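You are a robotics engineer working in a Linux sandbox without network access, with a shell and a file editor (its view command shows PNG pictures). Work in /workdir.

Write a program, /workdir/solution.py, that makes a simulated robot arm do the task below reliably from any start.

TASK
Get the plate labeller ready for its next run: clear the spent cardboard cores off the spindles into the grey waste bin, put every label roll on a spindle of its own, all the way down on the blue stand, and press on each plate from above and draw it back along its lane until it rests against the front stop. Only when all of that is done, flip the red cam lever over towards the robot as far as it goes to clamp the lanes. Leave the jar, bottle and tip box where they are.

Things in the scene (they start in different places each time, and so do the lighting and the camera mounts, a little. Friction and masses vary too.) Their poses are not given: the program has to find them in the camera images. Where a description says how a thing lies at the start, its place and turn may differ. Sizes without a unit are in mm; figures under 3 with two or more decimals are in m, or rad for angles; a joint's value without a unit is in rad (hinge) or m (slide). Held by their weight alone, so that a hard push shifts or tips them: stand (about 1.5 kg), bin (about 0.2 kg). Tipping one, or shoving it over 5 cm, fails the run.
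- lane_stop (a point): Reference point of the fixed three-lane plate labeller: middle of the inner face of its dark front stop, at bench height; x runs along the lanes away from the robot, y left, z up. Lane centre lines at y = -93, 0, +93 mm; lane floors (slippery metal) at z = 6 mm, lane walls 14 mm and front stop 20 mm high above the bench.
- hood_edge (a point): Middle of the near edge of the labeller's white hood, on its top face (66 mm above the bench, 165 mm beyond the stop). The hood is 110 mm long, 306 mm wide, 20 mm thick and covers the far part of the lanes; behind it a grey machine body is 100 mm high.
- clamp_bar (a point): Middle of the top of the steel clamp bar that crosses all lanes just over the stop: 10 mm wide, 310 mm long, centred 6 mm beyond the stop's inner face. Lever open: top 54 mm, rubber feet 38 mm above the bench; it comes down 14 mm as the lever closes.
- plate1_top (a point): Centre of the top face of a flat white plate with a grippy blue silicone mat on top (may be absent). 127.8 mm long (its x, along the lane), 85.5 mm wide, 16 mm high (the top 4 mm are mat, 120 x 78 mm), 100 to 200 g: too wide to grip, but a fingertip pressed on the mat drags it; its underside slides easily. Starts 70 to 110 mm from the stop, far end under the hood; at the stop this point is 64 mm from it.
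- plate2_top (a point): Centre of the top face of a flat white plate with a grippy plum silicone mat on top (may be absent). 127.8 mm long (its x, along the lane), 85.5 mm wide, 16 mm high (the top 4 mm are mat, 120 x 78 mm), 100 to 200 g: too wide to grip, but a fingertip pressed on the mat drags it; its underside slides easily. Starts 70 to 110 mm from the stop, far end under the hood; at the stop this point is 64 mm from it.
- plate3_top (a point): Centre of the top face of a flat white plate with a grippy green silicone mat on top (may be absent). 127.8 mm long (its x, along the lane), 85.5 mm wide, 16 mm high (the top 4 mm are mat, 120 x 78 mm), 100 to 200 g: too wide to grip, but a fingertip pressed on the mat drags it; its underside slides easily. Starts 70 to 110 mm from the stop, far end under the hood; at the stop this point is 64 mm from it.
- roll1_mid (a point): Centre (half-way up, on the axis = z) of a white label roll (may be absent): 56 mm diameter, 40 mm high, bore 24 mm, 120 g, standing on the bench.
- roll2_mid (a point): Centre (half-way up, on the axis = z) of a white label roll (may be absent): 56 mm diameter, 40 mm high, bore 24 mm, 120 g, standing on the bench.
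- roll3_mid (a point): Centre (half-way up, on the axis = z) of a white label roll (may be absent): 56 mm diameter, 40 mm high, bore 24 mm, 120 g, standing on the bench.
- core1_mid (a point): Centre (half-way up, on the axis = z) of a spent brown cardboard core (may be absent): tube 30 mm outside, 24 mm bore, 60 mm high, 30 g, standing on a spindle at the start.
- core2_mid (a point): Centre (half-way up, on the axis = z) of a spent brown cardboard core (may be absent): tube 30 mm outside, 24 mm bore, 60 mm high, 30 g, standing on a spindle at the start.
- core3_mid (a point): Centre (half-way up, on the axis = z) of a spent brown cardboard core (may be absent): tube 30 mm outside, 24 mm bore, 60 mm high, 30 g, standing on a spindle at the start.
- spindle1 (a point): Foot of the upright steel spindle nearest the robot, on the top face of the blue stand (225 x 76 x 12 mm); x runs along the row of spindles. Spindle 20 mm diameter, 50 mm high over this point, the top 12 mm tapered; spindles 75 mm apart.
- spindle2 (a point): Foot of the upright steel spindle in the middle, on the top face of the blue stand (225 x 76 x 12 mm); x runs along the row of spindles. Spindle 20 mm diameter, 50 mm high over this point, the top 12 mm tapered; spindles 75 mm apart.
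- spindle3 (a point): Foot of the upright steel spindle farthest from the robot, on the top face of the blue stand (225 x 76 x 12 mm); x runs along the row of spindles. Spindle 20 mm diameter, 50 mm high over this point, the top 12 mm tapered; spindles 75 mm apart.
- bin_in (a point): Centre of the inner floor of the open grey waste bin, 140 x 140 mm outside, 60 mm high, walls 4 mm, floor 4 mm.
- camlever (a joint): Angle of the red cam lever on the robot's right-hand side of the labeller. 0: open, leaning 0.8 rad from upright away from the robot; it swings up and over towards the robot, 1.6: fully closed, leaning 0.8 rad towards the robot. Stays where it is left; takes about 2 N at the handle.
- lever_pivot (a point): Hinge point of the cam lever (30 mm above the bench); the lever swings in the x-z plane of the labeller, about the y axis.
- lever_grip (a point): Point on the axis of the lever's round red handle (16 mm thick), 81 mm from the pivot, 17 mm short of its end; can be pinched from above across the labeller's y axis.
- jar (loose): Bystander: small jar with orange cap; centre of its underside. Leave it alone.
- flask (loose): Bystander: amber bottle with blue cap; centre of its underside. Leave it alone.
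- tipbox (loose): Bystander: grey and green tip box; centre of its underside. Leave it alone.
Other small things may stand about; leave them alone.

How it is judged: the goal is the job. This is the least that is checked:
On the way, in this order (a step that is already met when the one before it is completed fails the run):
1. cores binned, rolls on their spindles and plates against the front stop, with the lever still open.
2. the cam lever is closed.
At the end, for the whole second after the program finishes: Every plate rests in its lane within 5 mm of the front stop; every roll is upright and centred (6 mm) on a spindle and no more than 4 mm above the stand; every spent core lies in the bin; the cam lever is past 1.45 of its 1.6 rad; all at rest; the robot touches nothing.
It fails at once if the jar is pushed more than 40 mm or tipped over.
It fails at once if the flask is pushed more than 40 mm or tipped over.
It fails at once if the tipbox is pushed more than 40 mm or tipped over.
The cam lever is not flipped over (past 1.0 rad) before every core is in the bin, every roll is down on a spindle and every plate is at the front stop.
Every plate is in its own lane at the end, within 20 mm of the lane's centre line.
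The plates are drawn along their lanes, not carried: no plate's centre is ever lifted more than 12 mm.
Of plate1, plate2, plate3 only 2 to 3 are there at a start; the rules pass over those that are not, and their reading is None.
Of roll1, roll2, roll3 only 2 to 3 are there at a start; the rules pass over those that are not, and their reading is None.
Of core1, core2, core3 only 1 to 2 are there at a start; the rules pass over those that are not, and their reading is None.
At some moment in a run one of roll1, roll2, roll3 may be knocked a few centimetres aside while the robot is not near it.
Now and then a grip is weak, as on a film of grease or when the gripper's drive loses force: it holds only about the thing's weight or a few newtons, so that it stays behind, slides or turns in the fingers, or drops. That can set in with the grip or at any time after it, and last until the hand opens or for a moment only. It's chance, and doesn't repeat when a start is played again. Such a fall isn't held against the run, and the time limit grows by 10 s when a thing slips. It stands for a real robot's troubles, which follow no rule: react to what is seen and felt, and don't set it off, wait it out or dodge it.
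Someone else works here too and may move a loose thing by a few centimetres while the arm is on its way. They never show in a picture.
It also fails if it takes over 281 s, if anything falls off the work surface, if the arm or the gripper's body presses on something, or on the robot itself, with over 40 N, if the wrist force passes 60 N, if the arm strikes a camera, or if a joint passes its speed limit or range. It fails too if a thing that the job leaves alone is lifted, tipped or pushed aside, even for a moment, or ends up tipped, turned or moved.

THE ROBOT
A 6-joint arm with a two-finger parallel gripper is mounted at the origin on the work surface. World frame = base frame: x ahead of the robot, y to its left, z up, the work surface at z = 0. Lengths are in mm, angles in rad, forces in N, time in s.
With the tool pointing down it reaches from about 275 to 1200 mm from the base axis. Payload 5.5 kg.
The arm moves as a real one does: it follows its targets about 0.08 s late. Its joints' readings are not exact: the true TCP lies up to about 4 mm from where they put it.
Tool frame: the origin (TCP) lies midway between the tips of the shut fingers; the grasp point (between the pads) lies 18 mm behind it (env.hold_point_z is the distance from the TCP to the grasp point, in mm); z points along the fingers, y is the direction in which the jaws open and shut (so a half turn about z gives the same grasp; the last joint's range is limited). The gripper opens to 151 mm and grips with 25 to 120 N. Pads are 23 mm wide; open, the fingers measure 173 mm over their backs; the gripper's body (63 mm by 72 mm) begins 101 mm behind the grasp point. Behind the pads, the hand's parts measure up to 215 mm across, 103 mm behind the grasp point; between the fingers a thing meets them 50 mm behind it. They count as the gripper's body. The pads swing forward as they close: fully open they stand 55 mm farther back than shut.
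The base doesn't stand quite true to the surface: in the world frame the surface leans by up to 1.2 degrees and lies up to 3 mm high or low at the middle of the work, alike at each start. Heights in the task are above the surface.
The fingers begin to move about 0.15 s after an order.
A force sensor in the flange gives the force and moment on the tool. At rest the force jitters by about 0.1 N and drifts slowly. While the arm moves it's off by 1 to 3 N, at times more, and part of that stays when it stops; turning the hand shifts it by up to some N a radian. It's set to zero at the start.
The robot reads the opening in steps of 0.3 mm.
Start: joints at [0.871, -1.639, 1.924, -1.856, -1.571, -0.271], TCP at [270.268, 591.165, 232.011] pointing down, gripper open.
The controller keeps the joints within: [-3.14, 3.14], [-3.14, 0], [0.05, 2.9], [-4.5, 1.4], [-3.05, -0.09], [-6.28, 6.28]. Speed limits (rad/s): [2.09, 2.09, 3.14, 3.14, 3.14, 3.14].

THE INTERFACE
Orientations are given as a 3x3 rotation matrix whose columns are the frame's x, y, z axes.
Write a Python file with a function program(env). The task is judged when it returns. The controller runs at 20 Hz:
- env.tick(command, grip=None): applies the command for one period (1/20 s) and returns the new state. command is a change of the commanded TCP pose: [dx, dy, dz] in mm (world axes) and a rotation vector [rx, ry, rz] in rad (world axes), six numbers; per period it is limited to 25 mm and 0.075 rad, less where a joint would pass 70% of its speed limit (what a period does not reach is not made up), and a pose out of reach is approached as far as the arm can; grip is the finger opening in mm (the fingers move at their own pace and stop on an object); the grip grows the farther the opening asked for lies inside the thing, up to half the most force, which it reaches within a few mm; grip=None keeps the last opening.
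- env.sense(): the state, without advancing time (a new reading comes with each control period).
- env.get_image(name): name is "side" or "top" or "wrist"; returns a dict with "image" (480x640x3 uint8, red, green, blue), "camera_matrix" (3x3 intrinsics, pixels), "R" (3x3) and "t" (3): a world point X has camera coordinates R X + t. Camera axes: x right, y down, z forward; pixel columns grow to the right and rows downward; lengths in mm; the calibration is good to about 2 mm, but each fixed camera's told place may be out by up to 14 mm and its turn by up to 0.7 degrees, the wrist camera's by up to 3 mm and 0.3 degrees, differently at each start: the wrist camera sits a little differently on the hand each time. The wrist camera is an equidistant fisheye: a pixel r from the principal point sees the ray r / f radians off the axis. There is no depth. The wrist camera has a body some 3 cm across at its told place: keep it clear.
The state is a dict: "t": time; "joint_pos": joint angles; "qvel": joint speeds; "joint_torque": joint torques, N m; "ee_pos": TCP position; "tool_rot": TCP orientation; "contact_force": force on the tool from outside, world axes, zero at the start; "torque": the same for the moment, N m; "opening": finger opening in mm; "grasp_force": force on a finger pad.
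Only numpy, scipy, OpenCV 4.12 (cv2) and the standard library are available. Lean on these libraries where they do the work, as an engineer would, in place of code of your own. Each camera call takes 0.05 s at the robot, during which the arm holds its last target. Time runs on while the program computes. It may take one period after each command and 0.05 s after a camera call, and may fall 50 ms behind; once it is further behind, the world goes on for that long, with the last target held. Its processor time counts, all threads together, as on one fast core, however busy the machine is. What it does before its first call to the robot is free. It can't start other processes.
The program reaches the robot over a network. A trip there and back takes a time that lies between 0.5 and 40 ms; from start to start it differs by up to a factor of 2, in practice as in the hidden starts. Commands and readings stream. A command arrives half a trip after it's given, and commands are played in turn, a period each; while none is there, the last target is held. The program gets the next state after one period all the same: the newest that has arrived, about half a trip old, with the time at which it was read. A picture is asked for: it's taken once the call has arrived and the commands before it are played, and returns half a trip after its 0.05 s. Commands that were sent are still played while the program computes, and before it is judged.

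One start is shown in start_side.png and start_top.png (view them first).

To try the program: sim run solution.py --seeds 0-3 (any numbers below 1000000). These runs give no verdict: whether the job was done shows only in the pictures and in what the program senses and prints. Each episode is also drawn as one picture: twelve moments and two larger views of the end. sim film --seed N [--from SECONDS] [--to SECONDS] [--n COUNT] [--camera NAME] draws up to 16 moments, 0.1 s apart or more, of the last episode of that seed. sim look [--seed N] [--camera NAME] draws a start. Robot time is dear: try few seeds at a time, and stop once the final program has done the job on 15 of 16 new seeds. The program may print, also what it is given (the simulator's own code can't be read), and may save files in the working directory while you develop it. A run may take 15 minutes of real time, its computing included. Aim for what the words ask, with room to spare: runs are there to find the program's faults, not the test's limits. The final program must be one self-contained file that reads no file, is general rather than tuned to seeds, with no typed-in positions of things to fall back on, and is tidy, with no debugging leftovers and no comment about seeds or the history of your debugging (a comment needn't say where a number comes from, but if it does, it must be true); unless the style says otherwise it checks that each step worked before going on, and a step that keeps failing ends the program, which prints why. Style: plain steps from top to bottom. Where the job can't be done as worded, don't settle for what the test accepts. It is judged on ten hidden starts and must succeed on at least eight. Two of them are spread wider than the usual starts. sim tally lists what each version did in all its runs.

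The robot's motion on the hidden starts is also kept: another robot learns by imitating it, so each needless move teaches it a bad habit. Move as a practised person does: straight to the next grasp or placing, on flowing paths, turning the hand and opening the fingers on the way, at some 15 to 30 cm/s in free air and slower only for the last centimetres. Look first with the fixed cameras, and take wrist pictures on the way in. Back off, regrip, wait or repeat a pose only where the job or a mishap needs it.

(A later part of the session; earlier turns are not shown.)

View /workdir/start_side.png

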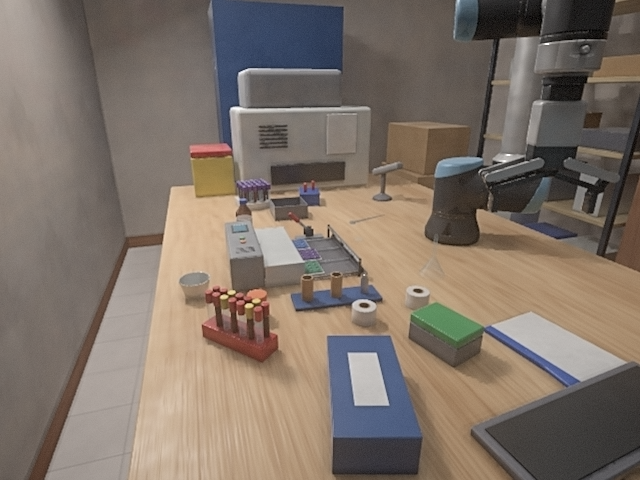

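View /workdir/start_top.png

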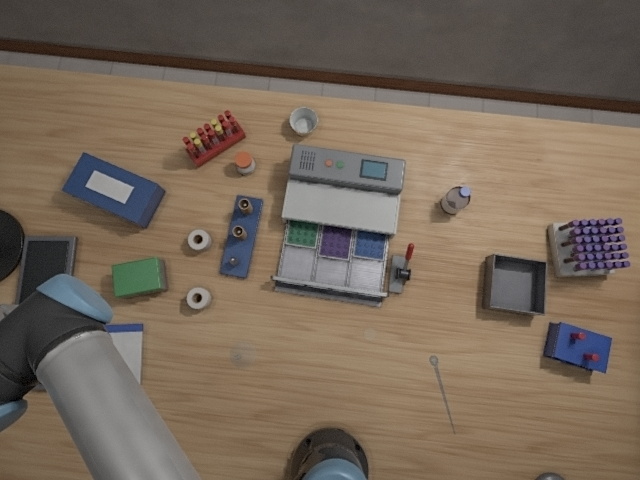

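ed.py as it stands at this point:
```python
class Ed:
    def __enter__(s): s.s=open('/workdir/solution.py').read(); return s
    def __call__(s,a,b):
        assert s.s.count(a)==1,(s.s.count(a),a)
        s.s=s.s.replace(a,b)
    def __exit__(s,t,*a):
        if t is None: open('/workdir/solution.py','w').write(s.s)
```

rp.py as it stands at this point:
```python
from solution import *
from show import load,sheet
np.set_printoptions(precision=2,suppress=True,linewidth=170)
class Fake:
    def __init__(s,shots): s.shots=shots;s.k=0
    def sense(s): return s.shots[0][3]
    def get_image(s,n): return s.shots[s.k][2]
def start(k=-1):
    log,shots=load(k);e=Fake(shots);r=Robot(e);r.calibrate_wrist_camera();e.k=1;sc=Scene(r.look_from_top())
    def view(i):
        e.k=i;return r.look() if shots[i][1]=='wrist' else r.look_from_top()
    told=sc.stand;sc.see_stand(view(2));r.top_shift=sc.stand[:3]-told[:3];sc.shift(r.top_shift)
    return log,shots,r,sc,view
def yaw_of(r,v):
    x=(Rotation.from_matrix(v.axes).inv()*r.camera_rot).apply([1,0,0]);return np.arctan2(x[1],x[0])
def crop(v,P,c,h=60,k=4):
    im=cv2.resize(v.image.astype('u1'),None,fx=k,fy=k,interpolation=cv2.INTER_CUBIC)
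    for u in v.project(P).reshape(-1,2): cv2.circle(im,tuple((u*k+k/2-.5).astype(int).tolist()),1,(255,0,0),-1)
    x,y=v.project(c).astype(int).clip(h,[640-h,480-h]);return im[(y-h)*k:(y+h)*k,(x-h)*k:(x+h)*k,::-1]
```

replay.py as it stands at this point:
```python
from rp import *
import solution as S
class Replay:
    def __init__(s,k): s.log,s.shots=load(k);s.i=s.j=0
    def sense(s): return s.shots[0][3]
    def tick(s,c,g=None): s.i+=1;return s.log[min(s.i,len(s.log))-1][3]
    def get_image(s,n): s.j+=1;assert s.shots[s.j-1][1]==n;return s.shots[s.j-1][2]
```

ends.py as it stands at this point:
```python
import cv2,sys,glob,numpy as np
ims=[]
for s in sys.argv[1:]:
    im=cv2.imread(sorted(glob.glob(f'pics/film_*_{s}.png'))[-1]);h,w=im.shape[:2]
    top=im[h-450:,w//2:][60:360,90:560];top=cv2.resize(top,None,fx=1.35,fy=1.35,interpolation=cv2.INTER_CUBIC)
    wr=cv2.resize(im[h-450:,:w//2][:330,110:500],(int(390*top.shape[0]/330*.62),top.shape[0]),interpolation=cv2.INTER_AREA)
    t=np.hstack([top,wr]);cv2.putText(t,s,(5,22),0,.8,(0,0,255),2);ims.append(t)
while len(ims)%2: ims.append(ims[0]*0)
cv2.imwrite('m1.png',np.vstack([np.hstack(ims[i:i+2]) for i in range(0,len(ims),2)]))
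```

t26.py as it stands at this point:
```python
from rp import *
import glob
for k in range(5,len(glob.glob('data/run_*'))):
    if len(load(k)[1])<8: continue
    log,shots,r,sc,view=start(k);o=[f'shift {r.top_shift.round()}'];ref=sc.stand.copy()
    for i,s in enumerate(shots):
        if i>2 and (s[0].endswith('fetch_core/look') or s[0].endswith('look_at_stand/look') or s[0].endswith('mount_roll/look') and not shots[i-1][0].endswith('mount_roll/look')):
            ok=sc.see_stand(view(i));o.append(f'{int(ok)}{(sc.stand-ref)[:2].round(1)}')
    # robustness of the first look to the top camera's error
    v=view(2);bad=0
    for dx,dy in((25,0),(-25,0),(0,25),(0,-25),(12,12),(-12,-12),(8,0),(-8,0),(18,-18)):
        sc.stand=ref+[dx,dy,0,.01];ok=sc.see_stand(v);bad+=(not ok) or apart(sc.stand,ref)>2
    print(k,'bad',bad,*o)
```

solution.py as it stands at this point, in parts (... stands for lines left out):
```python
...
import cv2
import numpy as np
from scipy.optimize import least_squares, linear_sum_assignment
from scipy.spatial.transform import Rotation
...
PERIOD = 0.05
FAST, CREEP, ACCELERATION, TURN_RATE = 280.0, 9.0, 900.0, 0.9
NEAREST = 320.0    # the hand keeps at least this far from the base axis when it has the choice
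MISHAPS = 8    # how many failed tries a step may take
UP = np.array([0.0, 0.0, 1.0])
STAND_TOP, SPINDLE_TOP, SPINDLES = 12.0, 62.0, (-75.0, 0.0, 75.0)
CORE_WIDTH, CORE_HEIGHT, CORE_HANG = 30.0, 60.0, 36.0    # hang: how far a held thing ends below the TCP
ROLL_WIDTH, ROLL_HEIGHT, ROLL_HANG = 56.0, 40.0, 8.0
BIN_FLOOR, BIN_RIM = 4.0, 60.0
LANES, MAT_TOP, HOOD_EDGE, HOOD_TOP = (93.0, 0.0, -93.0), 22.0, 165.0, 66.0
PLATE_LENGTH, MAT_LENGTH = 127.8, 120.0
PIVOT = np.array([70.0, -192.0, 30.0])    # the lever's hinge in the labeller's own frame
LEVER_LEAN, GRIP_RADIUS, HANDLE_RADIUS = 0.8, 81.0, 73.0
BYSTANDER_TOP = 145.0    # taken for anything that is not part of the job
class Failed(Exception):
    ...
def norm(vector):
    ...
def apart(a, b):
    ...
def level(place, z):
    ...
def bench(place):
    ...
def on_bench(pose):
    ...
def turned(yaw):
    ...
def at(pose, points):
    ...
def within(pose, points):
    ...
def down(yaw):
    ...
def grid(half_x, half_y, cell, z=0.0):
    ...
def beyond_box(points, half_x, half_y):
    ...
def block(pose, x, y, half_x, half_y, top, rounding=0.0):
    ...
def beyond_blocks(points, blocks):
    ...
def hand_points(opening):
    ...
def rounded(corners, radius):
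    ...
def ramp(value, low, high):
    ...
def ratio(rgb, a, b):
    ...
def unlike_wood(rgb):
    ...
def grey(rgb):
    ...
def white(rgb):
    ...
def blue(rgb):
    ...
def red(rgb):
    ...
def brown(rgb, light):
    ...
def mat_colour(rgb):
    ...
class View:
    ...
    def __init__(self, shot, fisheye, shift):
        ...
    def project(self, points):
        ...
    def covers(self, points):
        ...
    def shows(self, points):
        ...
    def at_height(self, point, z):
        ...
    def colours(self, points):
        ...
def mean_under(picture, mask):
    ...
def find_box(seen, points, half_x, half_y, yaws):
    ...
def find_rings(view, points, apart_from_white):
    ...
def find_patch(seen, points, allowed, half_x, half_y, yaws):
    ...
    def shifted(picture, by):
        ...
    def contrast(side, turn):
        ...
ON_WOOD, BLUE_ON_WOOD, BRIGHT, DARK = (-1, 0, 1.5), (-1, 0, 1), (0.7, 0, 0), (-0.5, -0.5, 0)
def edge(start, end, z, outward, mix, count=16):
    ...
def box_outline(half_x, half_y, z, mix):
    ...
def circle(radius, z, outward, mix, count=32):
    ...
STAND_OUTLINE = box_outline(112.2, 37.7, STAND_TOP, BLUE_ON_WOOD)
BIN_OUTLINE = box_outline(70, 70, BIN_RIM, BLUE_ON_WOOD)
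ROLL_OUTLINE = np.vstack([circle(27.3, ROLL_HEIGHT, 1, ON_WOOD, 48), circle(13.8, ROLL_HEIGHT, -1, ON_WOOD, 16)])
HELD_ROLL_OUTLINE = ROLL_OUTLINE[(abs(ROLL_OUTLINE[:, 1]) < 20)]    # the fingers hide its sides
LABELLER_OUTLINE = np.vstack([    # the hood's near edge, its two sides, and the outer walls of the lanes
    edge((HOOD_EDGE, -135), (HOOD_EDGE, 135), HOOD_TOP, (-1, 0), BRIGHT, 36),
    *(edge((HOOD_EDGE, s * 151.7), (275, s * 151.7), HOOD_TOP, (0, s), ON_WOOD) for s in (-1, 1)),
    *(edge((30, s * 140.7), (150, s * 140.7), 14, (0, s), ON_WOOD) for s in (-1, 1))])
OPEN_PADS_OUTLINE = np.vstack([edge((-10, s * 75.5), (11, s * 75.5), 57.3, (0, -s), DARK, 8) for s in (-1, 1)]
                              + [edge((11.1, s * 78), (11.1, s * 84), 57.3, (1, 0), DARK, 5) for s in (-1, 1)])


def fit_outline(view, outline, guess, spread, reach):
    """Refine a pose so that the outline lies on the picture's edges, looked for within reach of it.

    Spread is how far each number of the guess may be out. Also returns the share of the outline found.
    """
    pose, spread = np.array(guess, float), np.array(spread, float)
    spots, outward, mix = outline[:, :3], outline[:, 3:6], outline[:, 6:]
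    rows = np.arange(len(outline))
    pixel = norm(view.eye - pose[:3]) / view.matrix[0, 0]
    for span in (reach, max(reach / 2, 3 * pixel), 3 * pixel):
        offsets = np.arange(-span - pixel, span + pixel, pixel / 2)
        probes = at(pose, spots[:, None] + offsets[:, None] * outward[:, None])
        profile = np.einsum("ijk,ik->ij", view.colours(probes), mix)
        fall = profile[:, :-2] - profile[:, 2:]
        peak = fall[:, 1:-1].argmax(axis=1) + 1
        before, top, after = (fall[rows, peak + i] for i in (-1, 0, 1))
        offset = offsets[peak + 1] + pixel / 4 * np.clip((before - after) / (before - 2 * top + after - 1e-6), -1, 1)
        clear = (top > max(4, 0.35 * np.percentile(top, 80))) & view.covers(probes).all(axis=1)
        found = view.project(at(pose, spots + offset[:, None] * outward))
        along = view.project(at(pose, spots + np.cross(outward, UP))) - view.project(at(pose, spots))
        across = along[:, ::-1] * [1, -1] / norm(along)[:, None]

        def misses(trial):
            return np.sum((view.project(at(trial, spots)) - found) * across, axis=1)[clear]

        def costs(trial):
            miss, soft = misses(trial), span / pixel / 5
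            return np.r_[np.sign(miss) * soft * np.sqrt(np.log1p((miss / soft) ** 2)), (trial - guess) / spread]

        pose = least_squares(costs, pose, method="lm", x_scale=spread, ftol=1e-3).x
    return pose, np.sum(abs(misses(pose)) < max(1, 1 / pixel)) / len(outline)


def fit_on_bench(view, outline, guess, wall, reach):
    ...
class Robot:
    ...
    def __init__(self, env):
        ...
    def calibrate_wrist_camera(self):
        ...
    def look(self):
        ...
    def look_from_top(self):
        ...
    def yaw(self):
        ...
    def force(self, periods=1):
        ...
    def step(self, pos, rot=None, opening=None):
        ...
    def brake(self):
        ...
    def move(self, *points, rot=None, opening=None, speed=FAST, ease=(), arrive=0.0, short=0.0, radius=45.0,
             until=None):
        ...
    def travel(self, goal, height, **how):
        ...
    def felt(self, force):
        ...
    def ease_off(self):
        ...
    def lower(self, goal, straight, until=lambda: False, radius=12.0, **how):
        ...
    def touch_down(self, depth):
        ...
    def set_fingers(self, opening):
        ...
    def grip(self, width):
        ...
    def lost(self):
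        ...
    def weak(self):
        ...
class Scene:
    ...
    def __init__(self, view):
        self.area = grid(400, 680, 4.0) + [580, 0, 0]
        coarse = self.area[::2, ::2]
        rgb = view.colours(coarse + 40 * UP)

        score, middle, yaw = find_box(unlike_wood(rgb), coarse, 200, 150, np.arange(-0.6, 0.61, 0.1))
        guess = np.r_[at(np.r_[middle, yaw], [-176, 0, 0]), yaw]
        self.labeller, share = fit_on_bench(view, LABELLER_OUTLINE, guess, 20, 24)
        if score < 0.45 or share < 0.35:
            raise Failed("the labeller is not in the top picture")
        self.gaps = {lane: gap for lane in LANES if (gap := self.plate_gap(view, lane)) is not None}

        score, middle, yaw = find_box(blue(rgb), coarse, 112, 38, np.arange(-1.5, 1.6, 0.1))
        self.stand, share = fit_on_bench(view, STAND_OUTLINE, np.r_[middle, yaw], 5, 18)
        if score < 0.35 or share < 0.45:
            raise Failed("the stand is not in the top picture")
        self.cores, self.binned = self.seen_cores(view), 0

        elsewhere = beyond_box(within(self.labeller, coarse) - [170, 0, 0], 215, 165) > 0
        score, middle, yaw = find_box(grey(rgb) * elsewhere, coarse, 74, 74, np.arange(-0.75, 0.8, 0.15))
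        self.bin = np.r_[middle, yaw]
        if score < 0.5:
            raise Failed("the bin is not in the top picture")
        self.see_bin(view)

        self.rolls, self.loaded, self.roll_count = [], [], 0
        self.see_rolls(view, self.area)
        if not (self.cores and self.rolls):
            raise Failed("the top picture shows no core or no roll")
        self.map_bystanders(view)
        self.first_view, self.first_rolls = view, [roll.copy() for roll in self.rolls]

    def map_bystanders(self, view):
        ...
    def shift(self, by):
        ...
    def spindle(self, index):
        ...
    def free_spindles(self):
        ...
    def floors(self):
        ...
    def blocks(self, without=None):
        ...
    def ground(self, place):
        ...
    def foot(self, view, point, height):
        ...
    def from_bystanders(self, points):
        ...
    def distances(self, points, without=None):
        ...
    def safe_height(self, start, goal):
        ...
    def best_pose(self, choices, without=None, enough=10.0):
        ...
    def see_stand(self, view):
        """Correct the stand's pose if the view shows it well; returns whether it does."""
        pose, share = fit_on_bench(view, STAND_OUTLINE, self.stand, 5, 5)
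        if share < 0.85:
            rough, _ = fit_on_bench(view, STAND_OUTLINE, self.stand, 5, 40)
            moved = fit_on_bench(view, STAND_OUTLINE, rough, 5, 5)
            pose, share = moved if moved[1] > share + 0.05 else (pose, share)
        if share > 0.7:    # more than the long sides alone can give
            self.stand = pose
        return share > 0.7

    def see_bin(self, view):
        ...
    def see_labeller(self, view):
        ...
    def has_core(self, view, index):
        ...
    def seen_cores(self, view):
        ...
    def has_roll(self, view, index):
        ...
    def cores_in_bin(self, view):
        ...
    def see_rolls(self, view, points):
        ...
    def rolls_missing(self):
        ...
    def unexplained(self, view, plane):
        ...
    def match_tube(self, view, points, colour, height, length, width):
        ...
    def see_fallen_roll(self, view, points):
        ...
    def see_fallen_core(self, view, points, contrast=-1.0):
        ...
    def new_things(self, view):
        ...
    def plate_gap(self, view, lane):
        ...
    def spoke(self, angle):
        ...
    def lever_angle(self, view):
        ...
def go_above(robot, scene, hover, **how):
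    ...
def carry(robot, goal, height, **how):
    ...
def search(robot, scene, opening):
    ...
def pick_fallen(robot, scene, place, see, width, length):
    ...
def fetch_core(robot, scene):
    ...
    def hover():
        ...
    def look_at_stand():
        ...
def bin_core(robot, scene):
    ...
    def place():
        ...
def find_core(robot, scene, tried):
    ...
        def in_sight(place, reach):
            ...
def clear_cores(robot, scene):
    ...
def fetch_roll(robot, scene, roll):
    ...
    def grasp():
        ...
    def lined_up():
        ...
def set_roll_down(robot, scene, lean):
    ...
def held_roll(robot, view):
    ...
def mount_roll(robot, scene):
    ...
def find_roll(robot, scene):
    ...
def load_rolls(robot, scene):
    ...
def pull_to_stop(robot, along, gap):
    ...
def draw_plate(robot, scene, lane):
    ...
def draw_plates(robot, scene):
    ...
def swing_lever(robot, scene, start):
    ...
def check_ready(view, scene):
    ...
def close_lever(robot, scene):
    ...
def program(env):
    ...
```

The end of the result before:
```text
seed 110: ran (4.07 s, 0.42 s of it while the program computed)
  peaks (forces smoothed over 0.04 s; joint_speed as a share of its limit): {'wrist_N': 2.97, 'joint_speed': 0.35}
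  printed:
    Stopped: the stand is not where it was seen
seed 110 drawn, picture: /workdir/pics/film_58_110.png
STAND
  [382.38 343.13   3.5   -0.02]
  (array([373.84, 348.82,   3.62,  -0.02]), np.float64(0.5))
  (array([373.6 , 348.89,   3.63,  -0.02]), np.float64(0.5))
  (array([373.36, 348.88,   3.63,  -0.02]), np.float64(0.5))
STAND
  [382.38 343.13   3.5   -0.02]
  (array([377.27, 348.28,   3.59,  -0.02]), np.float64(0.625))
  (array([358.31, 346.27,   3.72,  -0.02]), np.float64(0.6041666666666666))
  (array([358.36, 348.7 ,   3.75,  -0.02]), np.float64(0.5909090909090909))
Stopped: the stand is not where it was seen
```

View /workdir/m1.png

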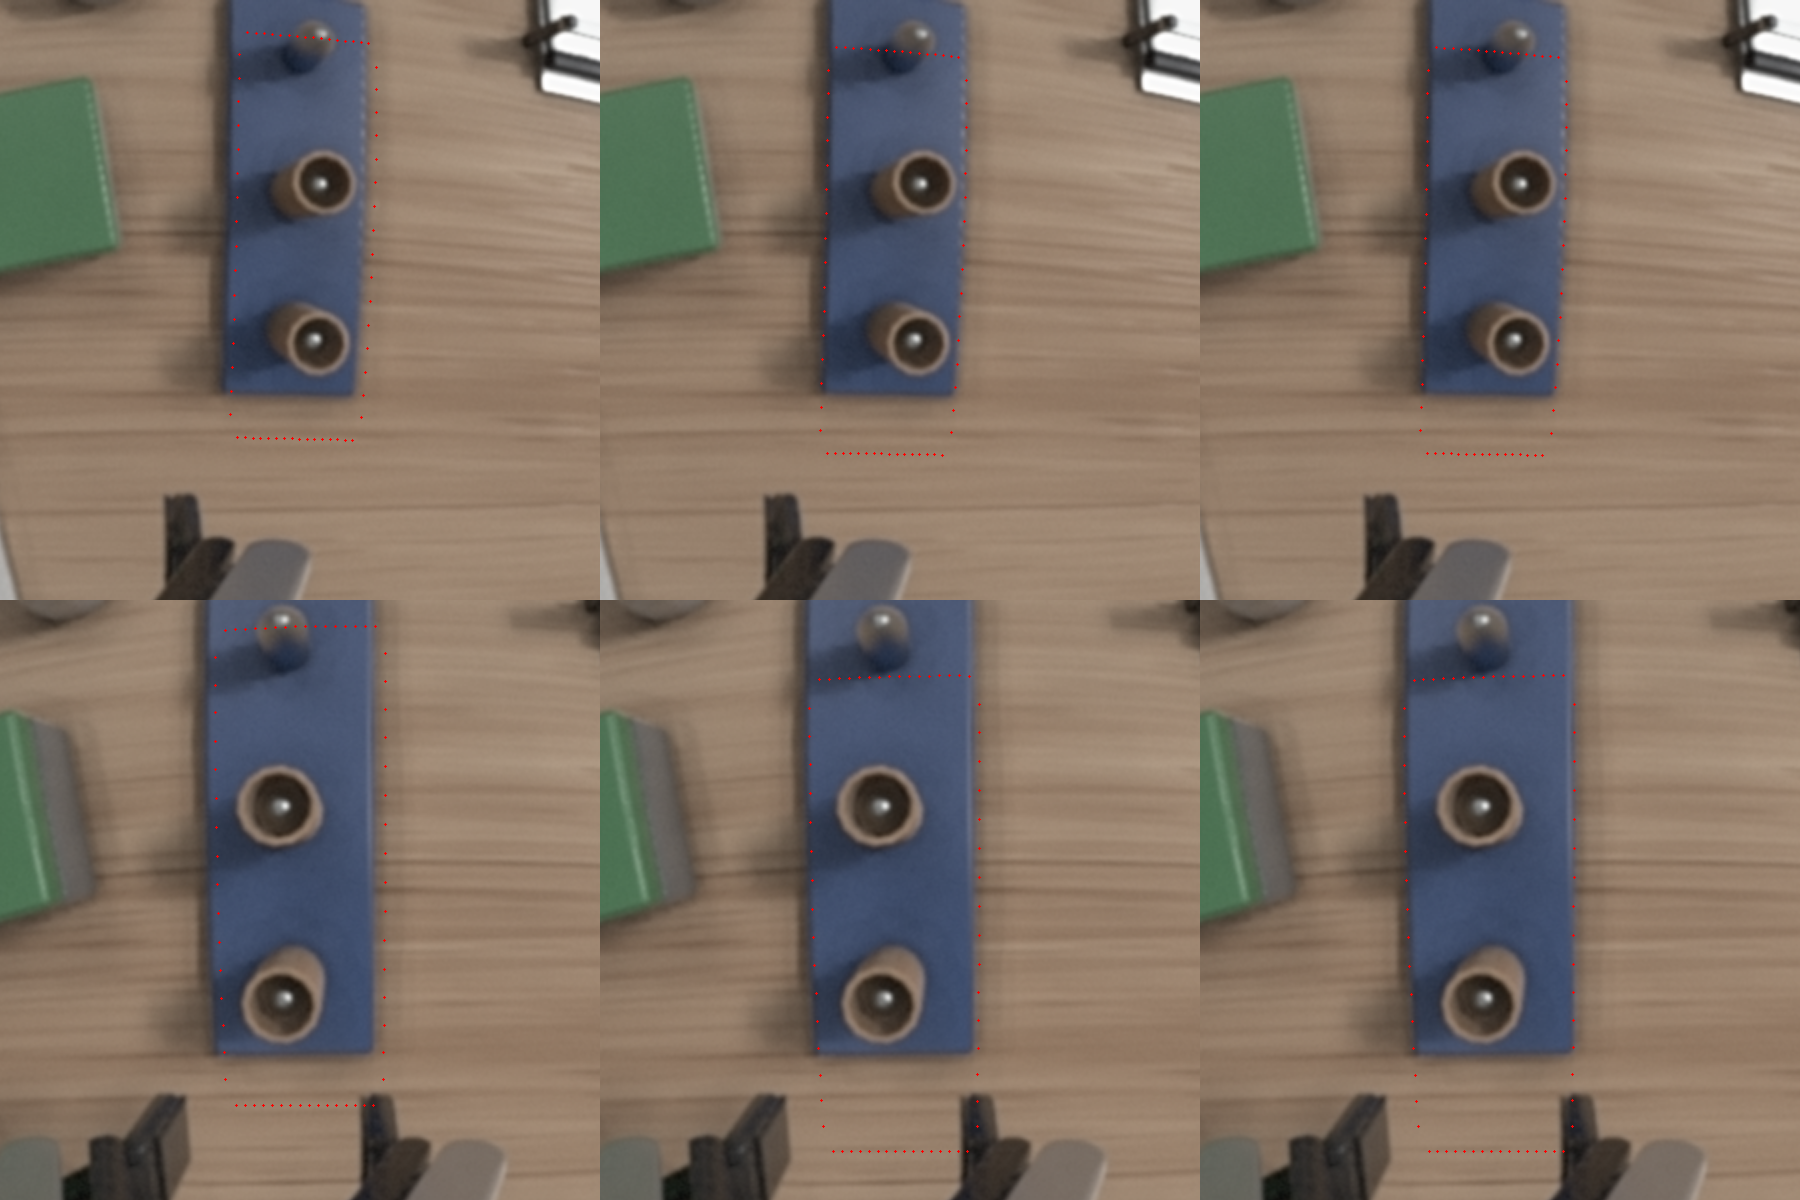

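```bash
cd /workdir && cat > e.py <<'E'
from ed import Ed
with Ed() as rep:
    rep('''def fit_outline(view''','''def find_outline(view, outline, guess, reach):
    """The pose, slid by up to reach from a guess, at which an outline has the most contrast."""
    slides = grid(reach, reach, 3.0).reshape(-1, 1, 3)
    inside, outside = (at(guess, outline[:, :3] + side * outline[:, 3:6]) + slides for side in (-4, 4))
    contrast = np.einsum("ijk,jk->ij", view.colours(inside) - view.colours(outside), outline[:, 6:])
    return guess + np.r_[slides[(contrast * view.shows(outside)).sum(axis=1).argmax(), 0], 0]


def fit_outline(view''')
    rep('''            rough, _ = fit_on_bench(view, STAND_OUTLINE, self.stand, 5, 40)
            moved = fit_on_bench(view, STAND_OUTLINE, rough, 5, 5)
''','''            moved = fit_on_bench(view, STAND_OUTLINE, find_outline(view, STAND_OUTLINE, self.stand, 45), 5, 7)
''')
E
python3 e.py; cat > t40.py <<'E'
from rp import *
import glob,time
rng=np.random.default_rng(0);n=len(glob.glob('data/run_*'))
for k in [5,6,15,16,17,20,21]+list(range(24,n)):
    log,shots,r,sc,view=start(k);sc.see_stand(view(3));ref=sc.stand.copy();o=[]
    for i in (2,3):
        v=view(i);bad=wrong=0;t=time.time()
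        for _ in range(25):
            sc.stand=ref+[*rng.uniform(-38,38,2),0,rng.uniform(-.03,.03)];ok=sc.see_stand(v);bad+=not ok;wrong+=ok and apart(sc.stand,ref)>3.5
        o.append((int(bad),int(wrong)))
    print(k,r.top_shift.round(),o,f'{(time.time()-t)/25*1000:.0f} ms')
E
python3 t40.py; python3 t26.py | cut -c1-130 | tail -22
```

```text
5 [-1. 12.  0.] [(0, 0), (0, 0)] 22 ms
6 [-12.  -3.   0.] [(0, 0), (0, 0)] 23 ms
15 [5. 7. 0.] [(0, 0), (0, 0)] 22 ms
16 [1. 5. 0.] [(0, 0), (0, 0)] 25 ms
17 [2. 5. 0.] [(0, 0), (0, 0)] 22 ms
20 [-3.  7.  0.] [(0, 0), (0, 0)] 21 ms
21 [-13.  -3.   0.] [(0, 0), (0, 0)] 22 ms
24 [-12.  -8.   0.] [(0, 0), (0, 0)] 22 ms
25 [ 2.  1. -0.] [(0, 0), (0, 0)] 22 ms
26 [-3. -5. -0.] [(0, 0), (0, 0)] 23 ms
27 [18. -0. -0.] [(0, 0), (0, 0)] 21 ms
28 [15. -9. -0.] [(0, 0), (0, 0)] 23 ms
29 [ 4. -9. -0.] [(0, 0), (0, 0)] 22 ms
30 [ 8. 13.  0.] [(0, 0), (0, 0)] 23 ms
31 [ 1. -6. -0.] [(0, 0), (0, 0)] 23 ms
32 [ 2. 13.  0.] [(0, 0), (0, 0)] 23 ms
33 [-4. -2.  0.] [(0, 0), (0, 0)] 22 ms
34 [-13. -12.  -0.] [(0, 0), (0, 0)] 23 ms
35 [ -8. -12.  -0.] [(0, 0), (0, 0)] 23 ms
36 [-2. 13.  0.] [(0, 0), (0, 0)] 23 ms
37 [4. 6. 0.] [(0, 0), (0, 0)] 23 ms
38 [26.  5. -0.] [(0, 0), (0, 0)] 22 ms
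16 bad 0 shift [1. 5. 0.] 1[-0.7 -0.2] 0[-0.7 -0.2] 1[ 1.2 -0.5] 1[-0.8  0.6] 1[0.3 1.2]
17 bad 0 shift [2. 5. 0.] 1[ 0.5 -0.5]
18 bad 0 shift [5. 7. 0.] 1[-0.8 -0.5] 1[-0.2 -0.2] 1[ 0.7 -0.8] 1[-0.5 -0.2]
19 bad 0 shift [2. 5. 0.] 1[ 0.4 -0.4] 1[ 0.9 -0.6] 1[ 1.1 -0.8] 1[0.3 0.1] 1[0.8 0.1]
20 bad 0 shift [-3.  7.  0.] 1[-0.1  0.3]
21 bad 0 shift [-13.  -3.   0.] 1[-1.5  0.5] 1[-0.6  0.4] 1[-0.   1.4]
22 bad 0 shift [-3.  7.  0.] 1[-0.1  0.2] 1[0.2 1.8] 1[0.4 1.1] 0[0.4 1.1]
23 bad 0 shift [-13.  -3.   0.] 1[-1.4  0.4] 1[-0.9  1.2] 1[0.1 1.1] 1[-0.7  0.4]
24 bad 0 shift [-12.  -8.   0.] 1[ 0.2 -0.1] 1[-0.  -0.7] 1[-0.   0.5] 1[-0.2  0.3]
25 bad 0 shift [ 2.  1. -0.] 1[ 0.3 -0.5] 1[ 0.4 -0.8] 1[ 0.7 -1.3] 1[ 0.2 -0.1] 1[0.3 0. ]
26 bad 0 shift [-3. -5. -0.] 1[-0.7 -0.7] 1[ 0.2 -0.3] 1[ 0.6 -1.1] 1[-0.5  0.2] 1[-0.1 -0.4]
27 bad 0 shift [18. -0. -0.] 1[0.3 1.2] 1[-1.9  1.8] 1[-1.4  2.5] 1[0.6 3. ] 1[-0.7  1.1]
28 bad 0 shift [15. -9. -0.] 1[0.5 0. ] 1[-0.6 -0. ] 1[-0.5  0. ]
29 bad 0 shift [ 4. -9. -0.] 1[-0.1 -0.9] 1[ 0.5 -0.6] 1[ 0.8 -1.3] 1[-0.1 -0.3]
30 bad 0 shift [ 8. 13.  0.] 1[ 0.1 -0.1] 1[-0.2 -1. ] 1[-0.4 -0. ] 1[ 0.2 -0.1]
31 bad 0 shift [ 1. -6. -0.] 1[-2.3  0.6] 1[-1.3  2.5] 1[0.4 2.9] 1[-0.9  0.4] 1[0.8 1.2]
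32 bad 0 shift [ 2. 13.  0.] 1[-0.3 -0.5] 1[ 0.1 -1. ] 1[-0.3  0.1]
33 bad 0 shift [-4. -2.  0.] 1[-0.5  0.1] 1[-0.2  0.7] 1[0.1 1.1]
34 bad 0 shift [-13. -12.  -0.] 1[-0.3 -0.3] 1[ 0.3 -0.2] 1[-0.3 -0.8] 1[-0.4  0.3] 1[ 0.4 -0.7]
35 bad 0 shift [ -8. -12.  -0.] 1[-0.7  0.9] 1[0.  2.7] 1[0.3 3.7] 1[-1.  -0.3]
36 bad 0 shift [-2. 13.  0.] 1[-0.4 -0.3] 1[ 0.7 -0.7] 1[ 0.4 -0.4]
37 bad 0 shift [4. 6. 0.] 1[-0.6 -0.7] 1[-0.3 -0.6] 1[ 0.3 -1.4] 1[-0.1 -0.2] 1[0.2 0. ]
```

```bash
cd /workdir && for n in $(seq 200 259); do f=$(sim look --seed $n --camera top | grep -o '/workdir/[^ ]*png' | head -1); cp $f looks/top_$n.png; done; cat > t41.py <<'E'
from replay import *
shot=load(27)[1][1][2];fo=S.fit_on_bench;fb=S.find_box;L=[];B=[]
def f2(v,o,*a):
    r=fo(v,o,*a);L.append((id(o),r[1]));return r
def f3(*a):
    r=fb(*a);B.append(r[0]);return r
S.fit_on_bench=f2;S.find_box=f3;out=[];ims=[]
for n in range(200,260):
    L.clear();B.clear();im=cv2.imread(f'looks/top_{n}.png');v=View({**shot,'image':im[:,:,::-1]},False,np.zeros(3))
    try: sc=Scene(v)
    except Failed as e: print(n,e,B,L);continue
    out.append([max(s for i,s in L if i==id(o)) for o in(S.LABELLER_OUTLINE,S.STAND_OUTLINE,S.BIN_OUTLINE)]+B[:3]+[len(sc.gaps),len(sc.rolls),len(sc.cores)])
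    for p,o in((sc.labeller,S.LABELLER_OUTLINE),(sc.stand,S.STAND_OUTLINE),(sc.bin,S.BIN_OUTLINE)):
        for u in v.project(at(p,o[:,:3])): cv2.circle(im,tuple(u.round().astype(int).tolist()),1,(0,0,255),-1)
    for r in sc.rolls: cv2.circle(im,tuple(v.project(r+40*UP).round().astype(int).tolist()),7,(255,0,255),-1)
    ims.append(cv2.resize(im[110:400,100:580],(300,181),interpolation=cv2.INTER_AREA))
out=np.array(out);print(len(out));print(np.sort(out,0)[:5]);print(out.max(0))
while len(ims)%6: ims.append(ims[0]*0)
cv2.imwrite('m1.png',np.vstack([np.hstack(ims[i:i+6]) for i in range(0,len(ims),6)]))
E
python3 t41.py
```

View /workdir/m1.png

```text
60
[[0.45 0.73 0.52 0.55 0.61 0.73 2.   2.   1.  ]
 [0.5  0.75 0.53 0.55 0.63 0.73 2.   2.   1.  ]
 [0.51 0.75 0.61 0.58 0.63 0.74 2.   2.   1.  ]
 [0.51 0.75 0.62 0.58 0.65 0.76 2.   2.   1.  ]
 [0.52 0.75 0.64 0.58 0.68 0.76 2.   2.   1.  ]]
[0.99 1.   1.   0.77 0.89 0.93 3.   3.   2.  ]
```

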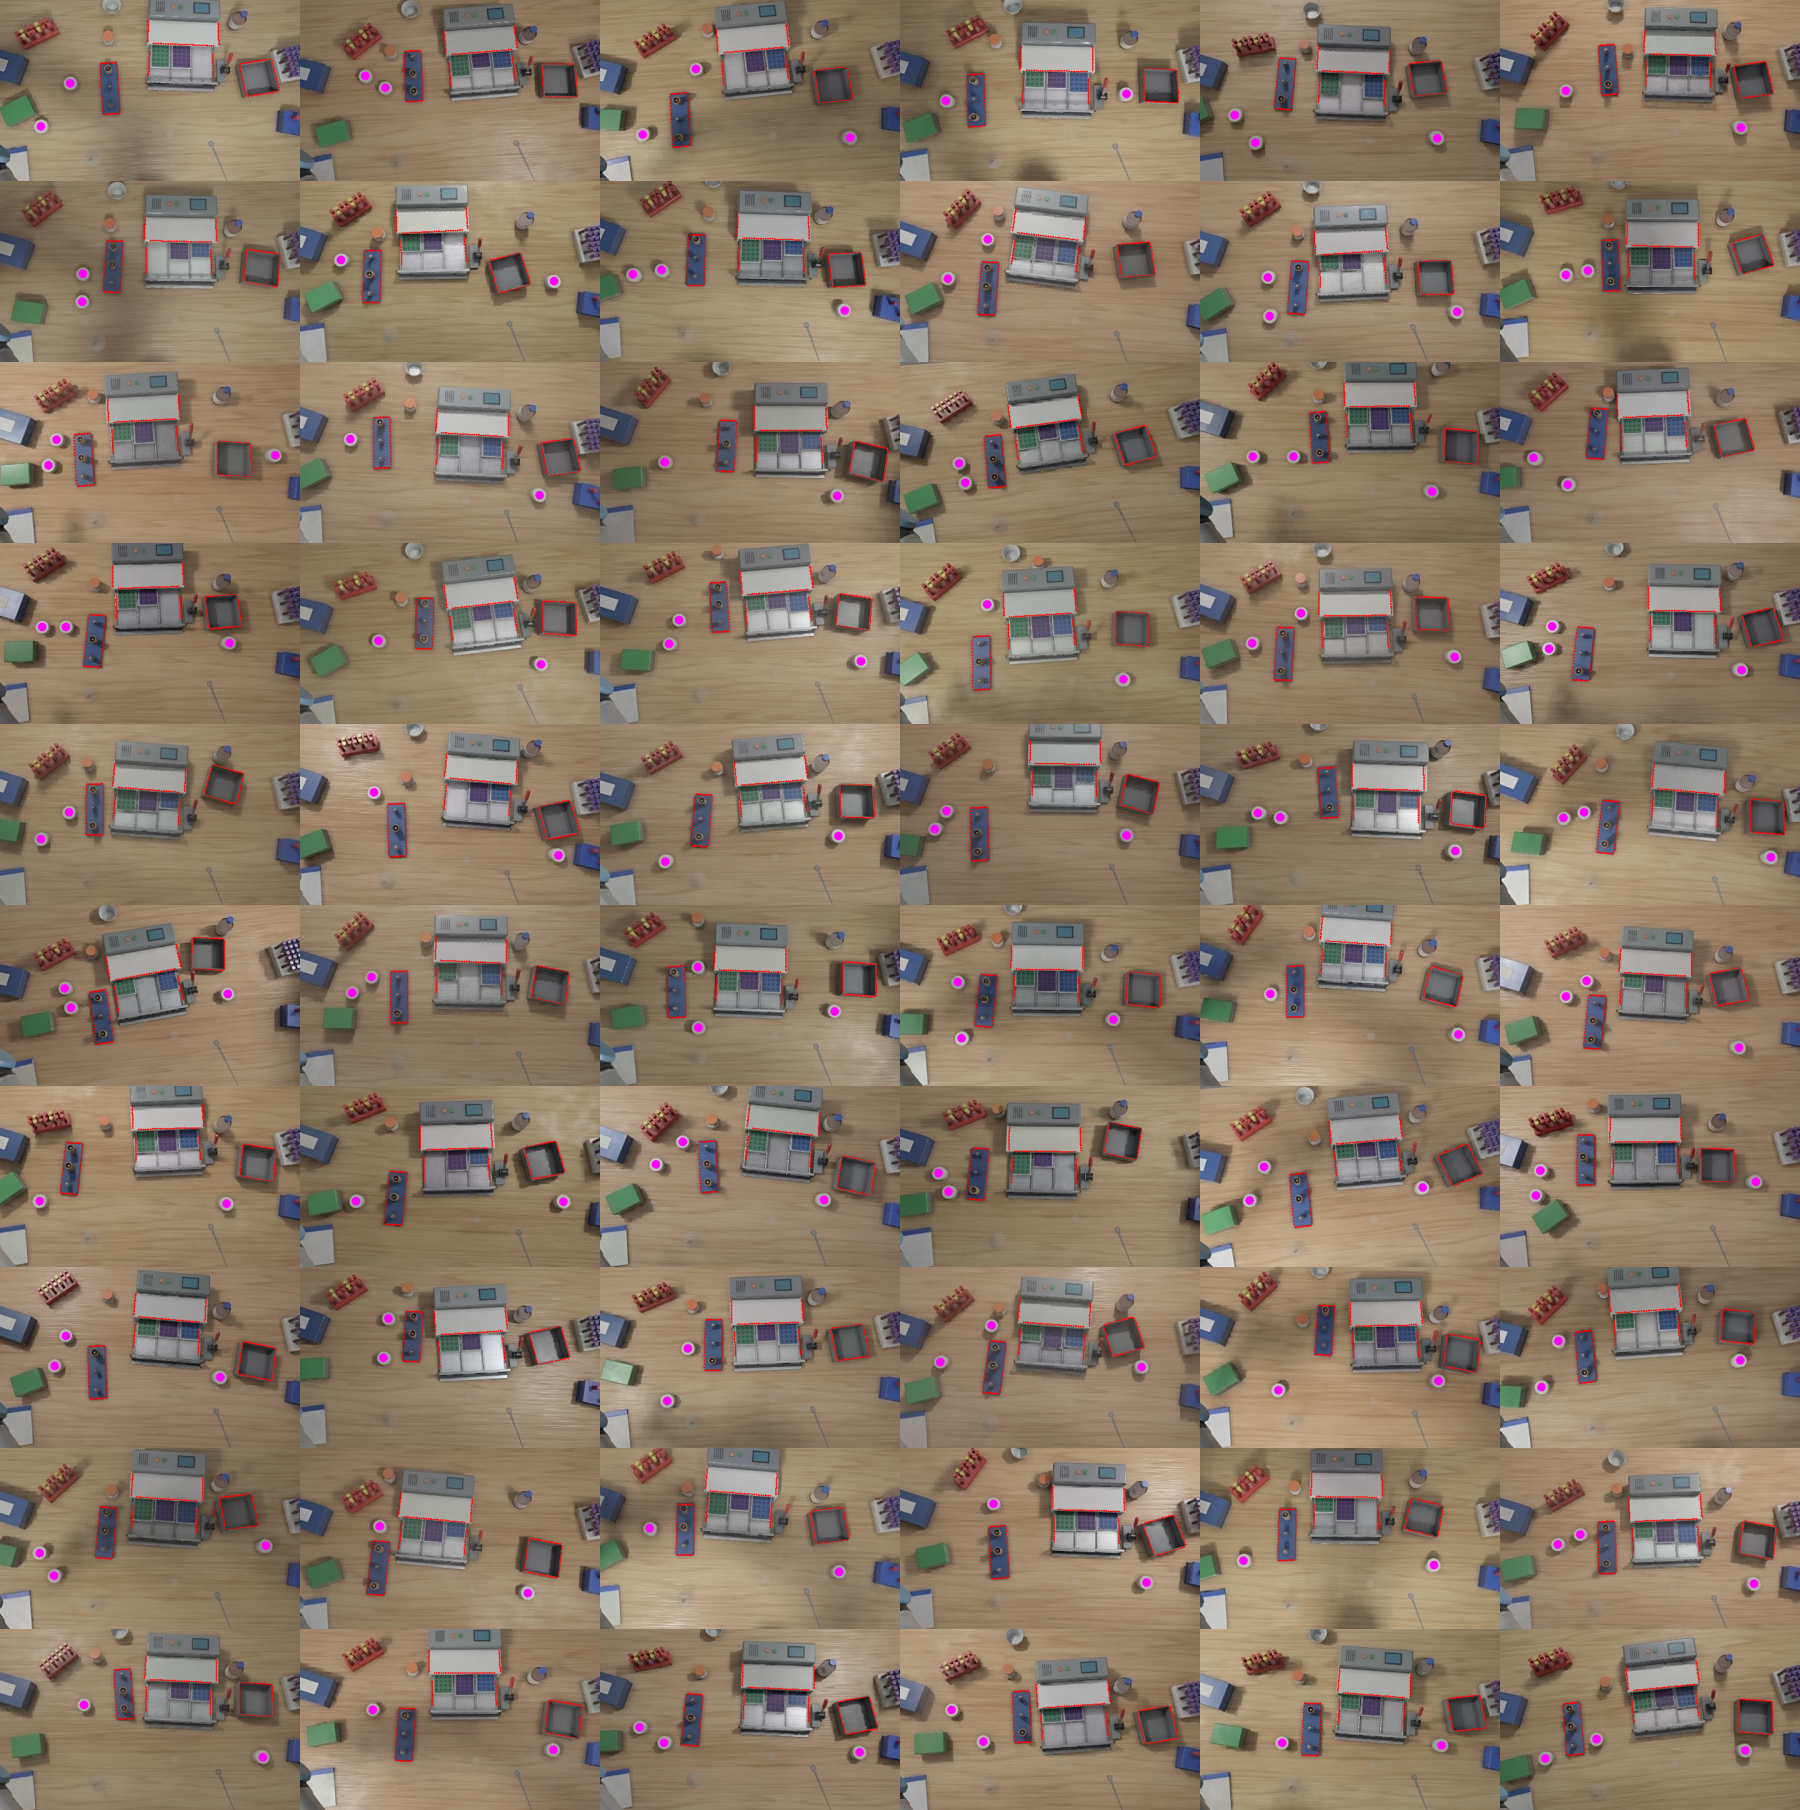

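```bash
cd /workdir && sed -i 's/if score < 0.45 or share < 0.35:/if score < 0.35 or share < 0.25:/' solution.py && cat > t42.py <<'E'
from replay import *
shot=load(27)[1][1][2]
def room(sc,tcp,rot,op,without=None):
    h=tcp+rot.apply(hand_points(op));d,tops=sc.distances(h,without);low=h[:,2:]-bench(tcp)[2]<tops+2
    r=np.where(low,d,99);return r.min(),int(r.min(0).argmin())-len(tops)
res=[]
for n in [*range(40),*range(200,260)]:
    v=View({**shot,'image':cv2.imread(f'looks/top_{n}.png')[:,:,::-1]},False,np.zeros(3));sc=Scene(v);rot=down(sc.stand[3]);cores=sc.cores;sc.cores=[]
    for i in cores: res.append(('core',n,*room(sc,sc.spindle(i)+36*UP,rot,54),i))
    res.append(('bin',n,*min(room(sc,sc.bin[:3]+turned(sc.stand[3])@[s*24,0,72],rot,54) for s in(1,-1)),0))
    for a in(0,.3,.8,1.6): res.append(('lever',n,*min([(sc.from_bystanders(h)) for h in at(sc.labeller,PIVOT)-12*UP+81*sc.spoke(a)+down(sc.labeller[3]).apply(hand_points(36)) if h[2]<147]+[99])*np.ones(1),0,a))
    for roll in sc.rolls:
        yaws=np.radians(sorted(range(-90,91,15),key=abs))+sc.stand[3]
        try:
            t,r,o=sc.best_pose([(sc.ground(roll)+(8+h)*UP,down(y),56+s) for h,s in((0,22),(0,12),(8,12)) for y in yaws],roll,8)
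            res.append(('roll',n,*room(sc,t,r,o,roll),round(float((r*rot.inv()).magnitude()),1)))
        except Failed as e: res.append(('roll',n,-99,0,0))
    sc.rolls=[]
    for i in range(3): res.append(('mount',n,*room(sc,sc.spindle(i)+11*UP,rot,70),i))
for kind in('core','bin','roll','mount','lever'):
    print(kind,[(r[1],round(float(r[2])),r[3],r[4]) for r in sorted((r for r in res if r[0]==kind),key=lambda r:r[2])[:8]])
E
python3 t42.py
```

```text
core [(246, 16, -1, 2), (29, 18, -4, 2), (37, 18, -6, 0), (212, 18, -5, 2), (22, 18, -6, 1), (36, 18, -5, 1), (4, 18, -6, 0), (4, 18, -4, 2)]
bin [(200, 20, -1, 0), (213, 21, -1, 0), (219, 24, -1, 0), (258, 24, -1, 0), (15, 26, -1, 0), (21, 28, -1, 0), (223, 28, -1, 0), (240, 28, -1, 0)]
roll [(21, 8, -1, 0.0), (241, 8, -1, 0.3), (247, 8, -1, 0.0), (3, 9, -1, 0.3), (29, 9, -1, 0.0), (212, 9, -1, 0.0), (217, 9, -1, 0.0), (222, 9, -1, 0.0)]
mount [(205, 5, -1, 2), (246, 8, -1, 2), (211, 10, -16, 0), (246, 10, -1, 1), (201, 12, -1, 2), (30, 14, -16, 0), (230, 15, -16, 1), (224, 15, -16, 0)]
lever [(1, -4, 0, 0), (2, -4, 0, 0), (21, -4, 0, 0), (201, -4, 0, 0), (201, -4, 0, 0.3), (208, -4, 0, 0), (214, -4, 0, 0), (216, -4, 0, 0)]
```

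```bash
cd /workdir && md5sum solution.py && sim run solution.py --seeds 110 && sim run solution.py --seeds 8 && sim run solution.py --seeds 300-303 && python3 ends.py 110 8 300 301 302 303
```

View /workdir/m1.png

```text
f29bcb2f811f42b9f3cb951ae01b44be  solution.py
seed 110: ran (47.89 s, 0.45 s of it while the program computed)
  peaks (forces smoothed over 0.04 s; joint_speed as a share of its limit): {'wrist_N': 19.21, 'joint_speed': 0.35}
  printed:
    Mishap at 21.0 s
    Done: cores binned, rolls loaded, plates at the stop, lever closed
seed 110 drawn, picture: /workdir/pics/film_59_110.png
1 run
seed 8: ran (47.48 s, 0.49 s of it while the program computed)
  peaks (forces smoothed over 0.04 s; joint_speed as a share of its limit): {'wrist_N': 23.48, 'joint_speed': 0.33}; upsets: ['roll1 was moved 16 mm at 15.1 s', 'roll2 knocked at 16.1 s']
  printed:
    Done: cores binned, rolls loaded, plates at the stop, lever closed
seed 8 drawn, picture: /workdir/pics/film_60_8.png
1 run
seed 300: ran (48.54 s, 1.41 s of it while the program computed)
  peaks (forces smoothed over 0.04 s; joint_speed as a share of its limit): {'wrist_N': 23.85, 'joint_speed': 0.25}; upsets: ['roll1 was moved 15 mm at 19.6 s']
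  printed:
    Done: cores binned, rolls loaded, plates at the stop, lever closed
seed 301: ran (56.18 s, 2.77 s of it while the program computed)
  peaks (forces smoothed over 0.04 s; joint_speed as a share of its limit): {'wrist_N': 8.61, 'joint_speed': 0.35}; upsets: ['roll1 was moved 23 mm at 7.3 s']
  printed:
    Mishap at 17.7 s
    Mishap at 24.9 s
    Mishap at 28.8 s
    Mishap at 32.6 s
    Mishap at 36.6 s
    Mishap at 40.5 s
    Mishap at 44.5 s
    Mishap at 48.5 s
    Mishap at 52.5 s
    Stopped: the rolls keep slipping away
seed 302: ran (48.48 s, 1.48 s of it while the program computed)
  peaks (forces smoothed over 0.04 s; joint_speed as a share of its limit): {'wrist_N': 23.37, 'joint_speed': 0.34}; upsets: ['roll1 was moved 35 mm at 1.8 s']
  printed:
    Done: cores binned, rolls loaded, plates at the stop, lever closed
seed 303: ran (37.42 s, 1.1 s of it while the program computed)
  peaks (forces smoothed over 0.04 s; joint_speed as a share of its limit): {'wrist_N': 18.83, 'joint_speed': 0.29}
  printed:
    Done: cores binned, rolls loaded, plates at the stop, lever closed
seed 300 drawn, picture: /workdir/pics/film_64_300.png
seed 301 drawn, picture: /workdir/pics/film_64_301.png
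seed 302 drawn, picture: /workdir/pics/film_64_302.png
seed 303 drawn, picture: /workdir/pics/film_64_303.png
4 run
```

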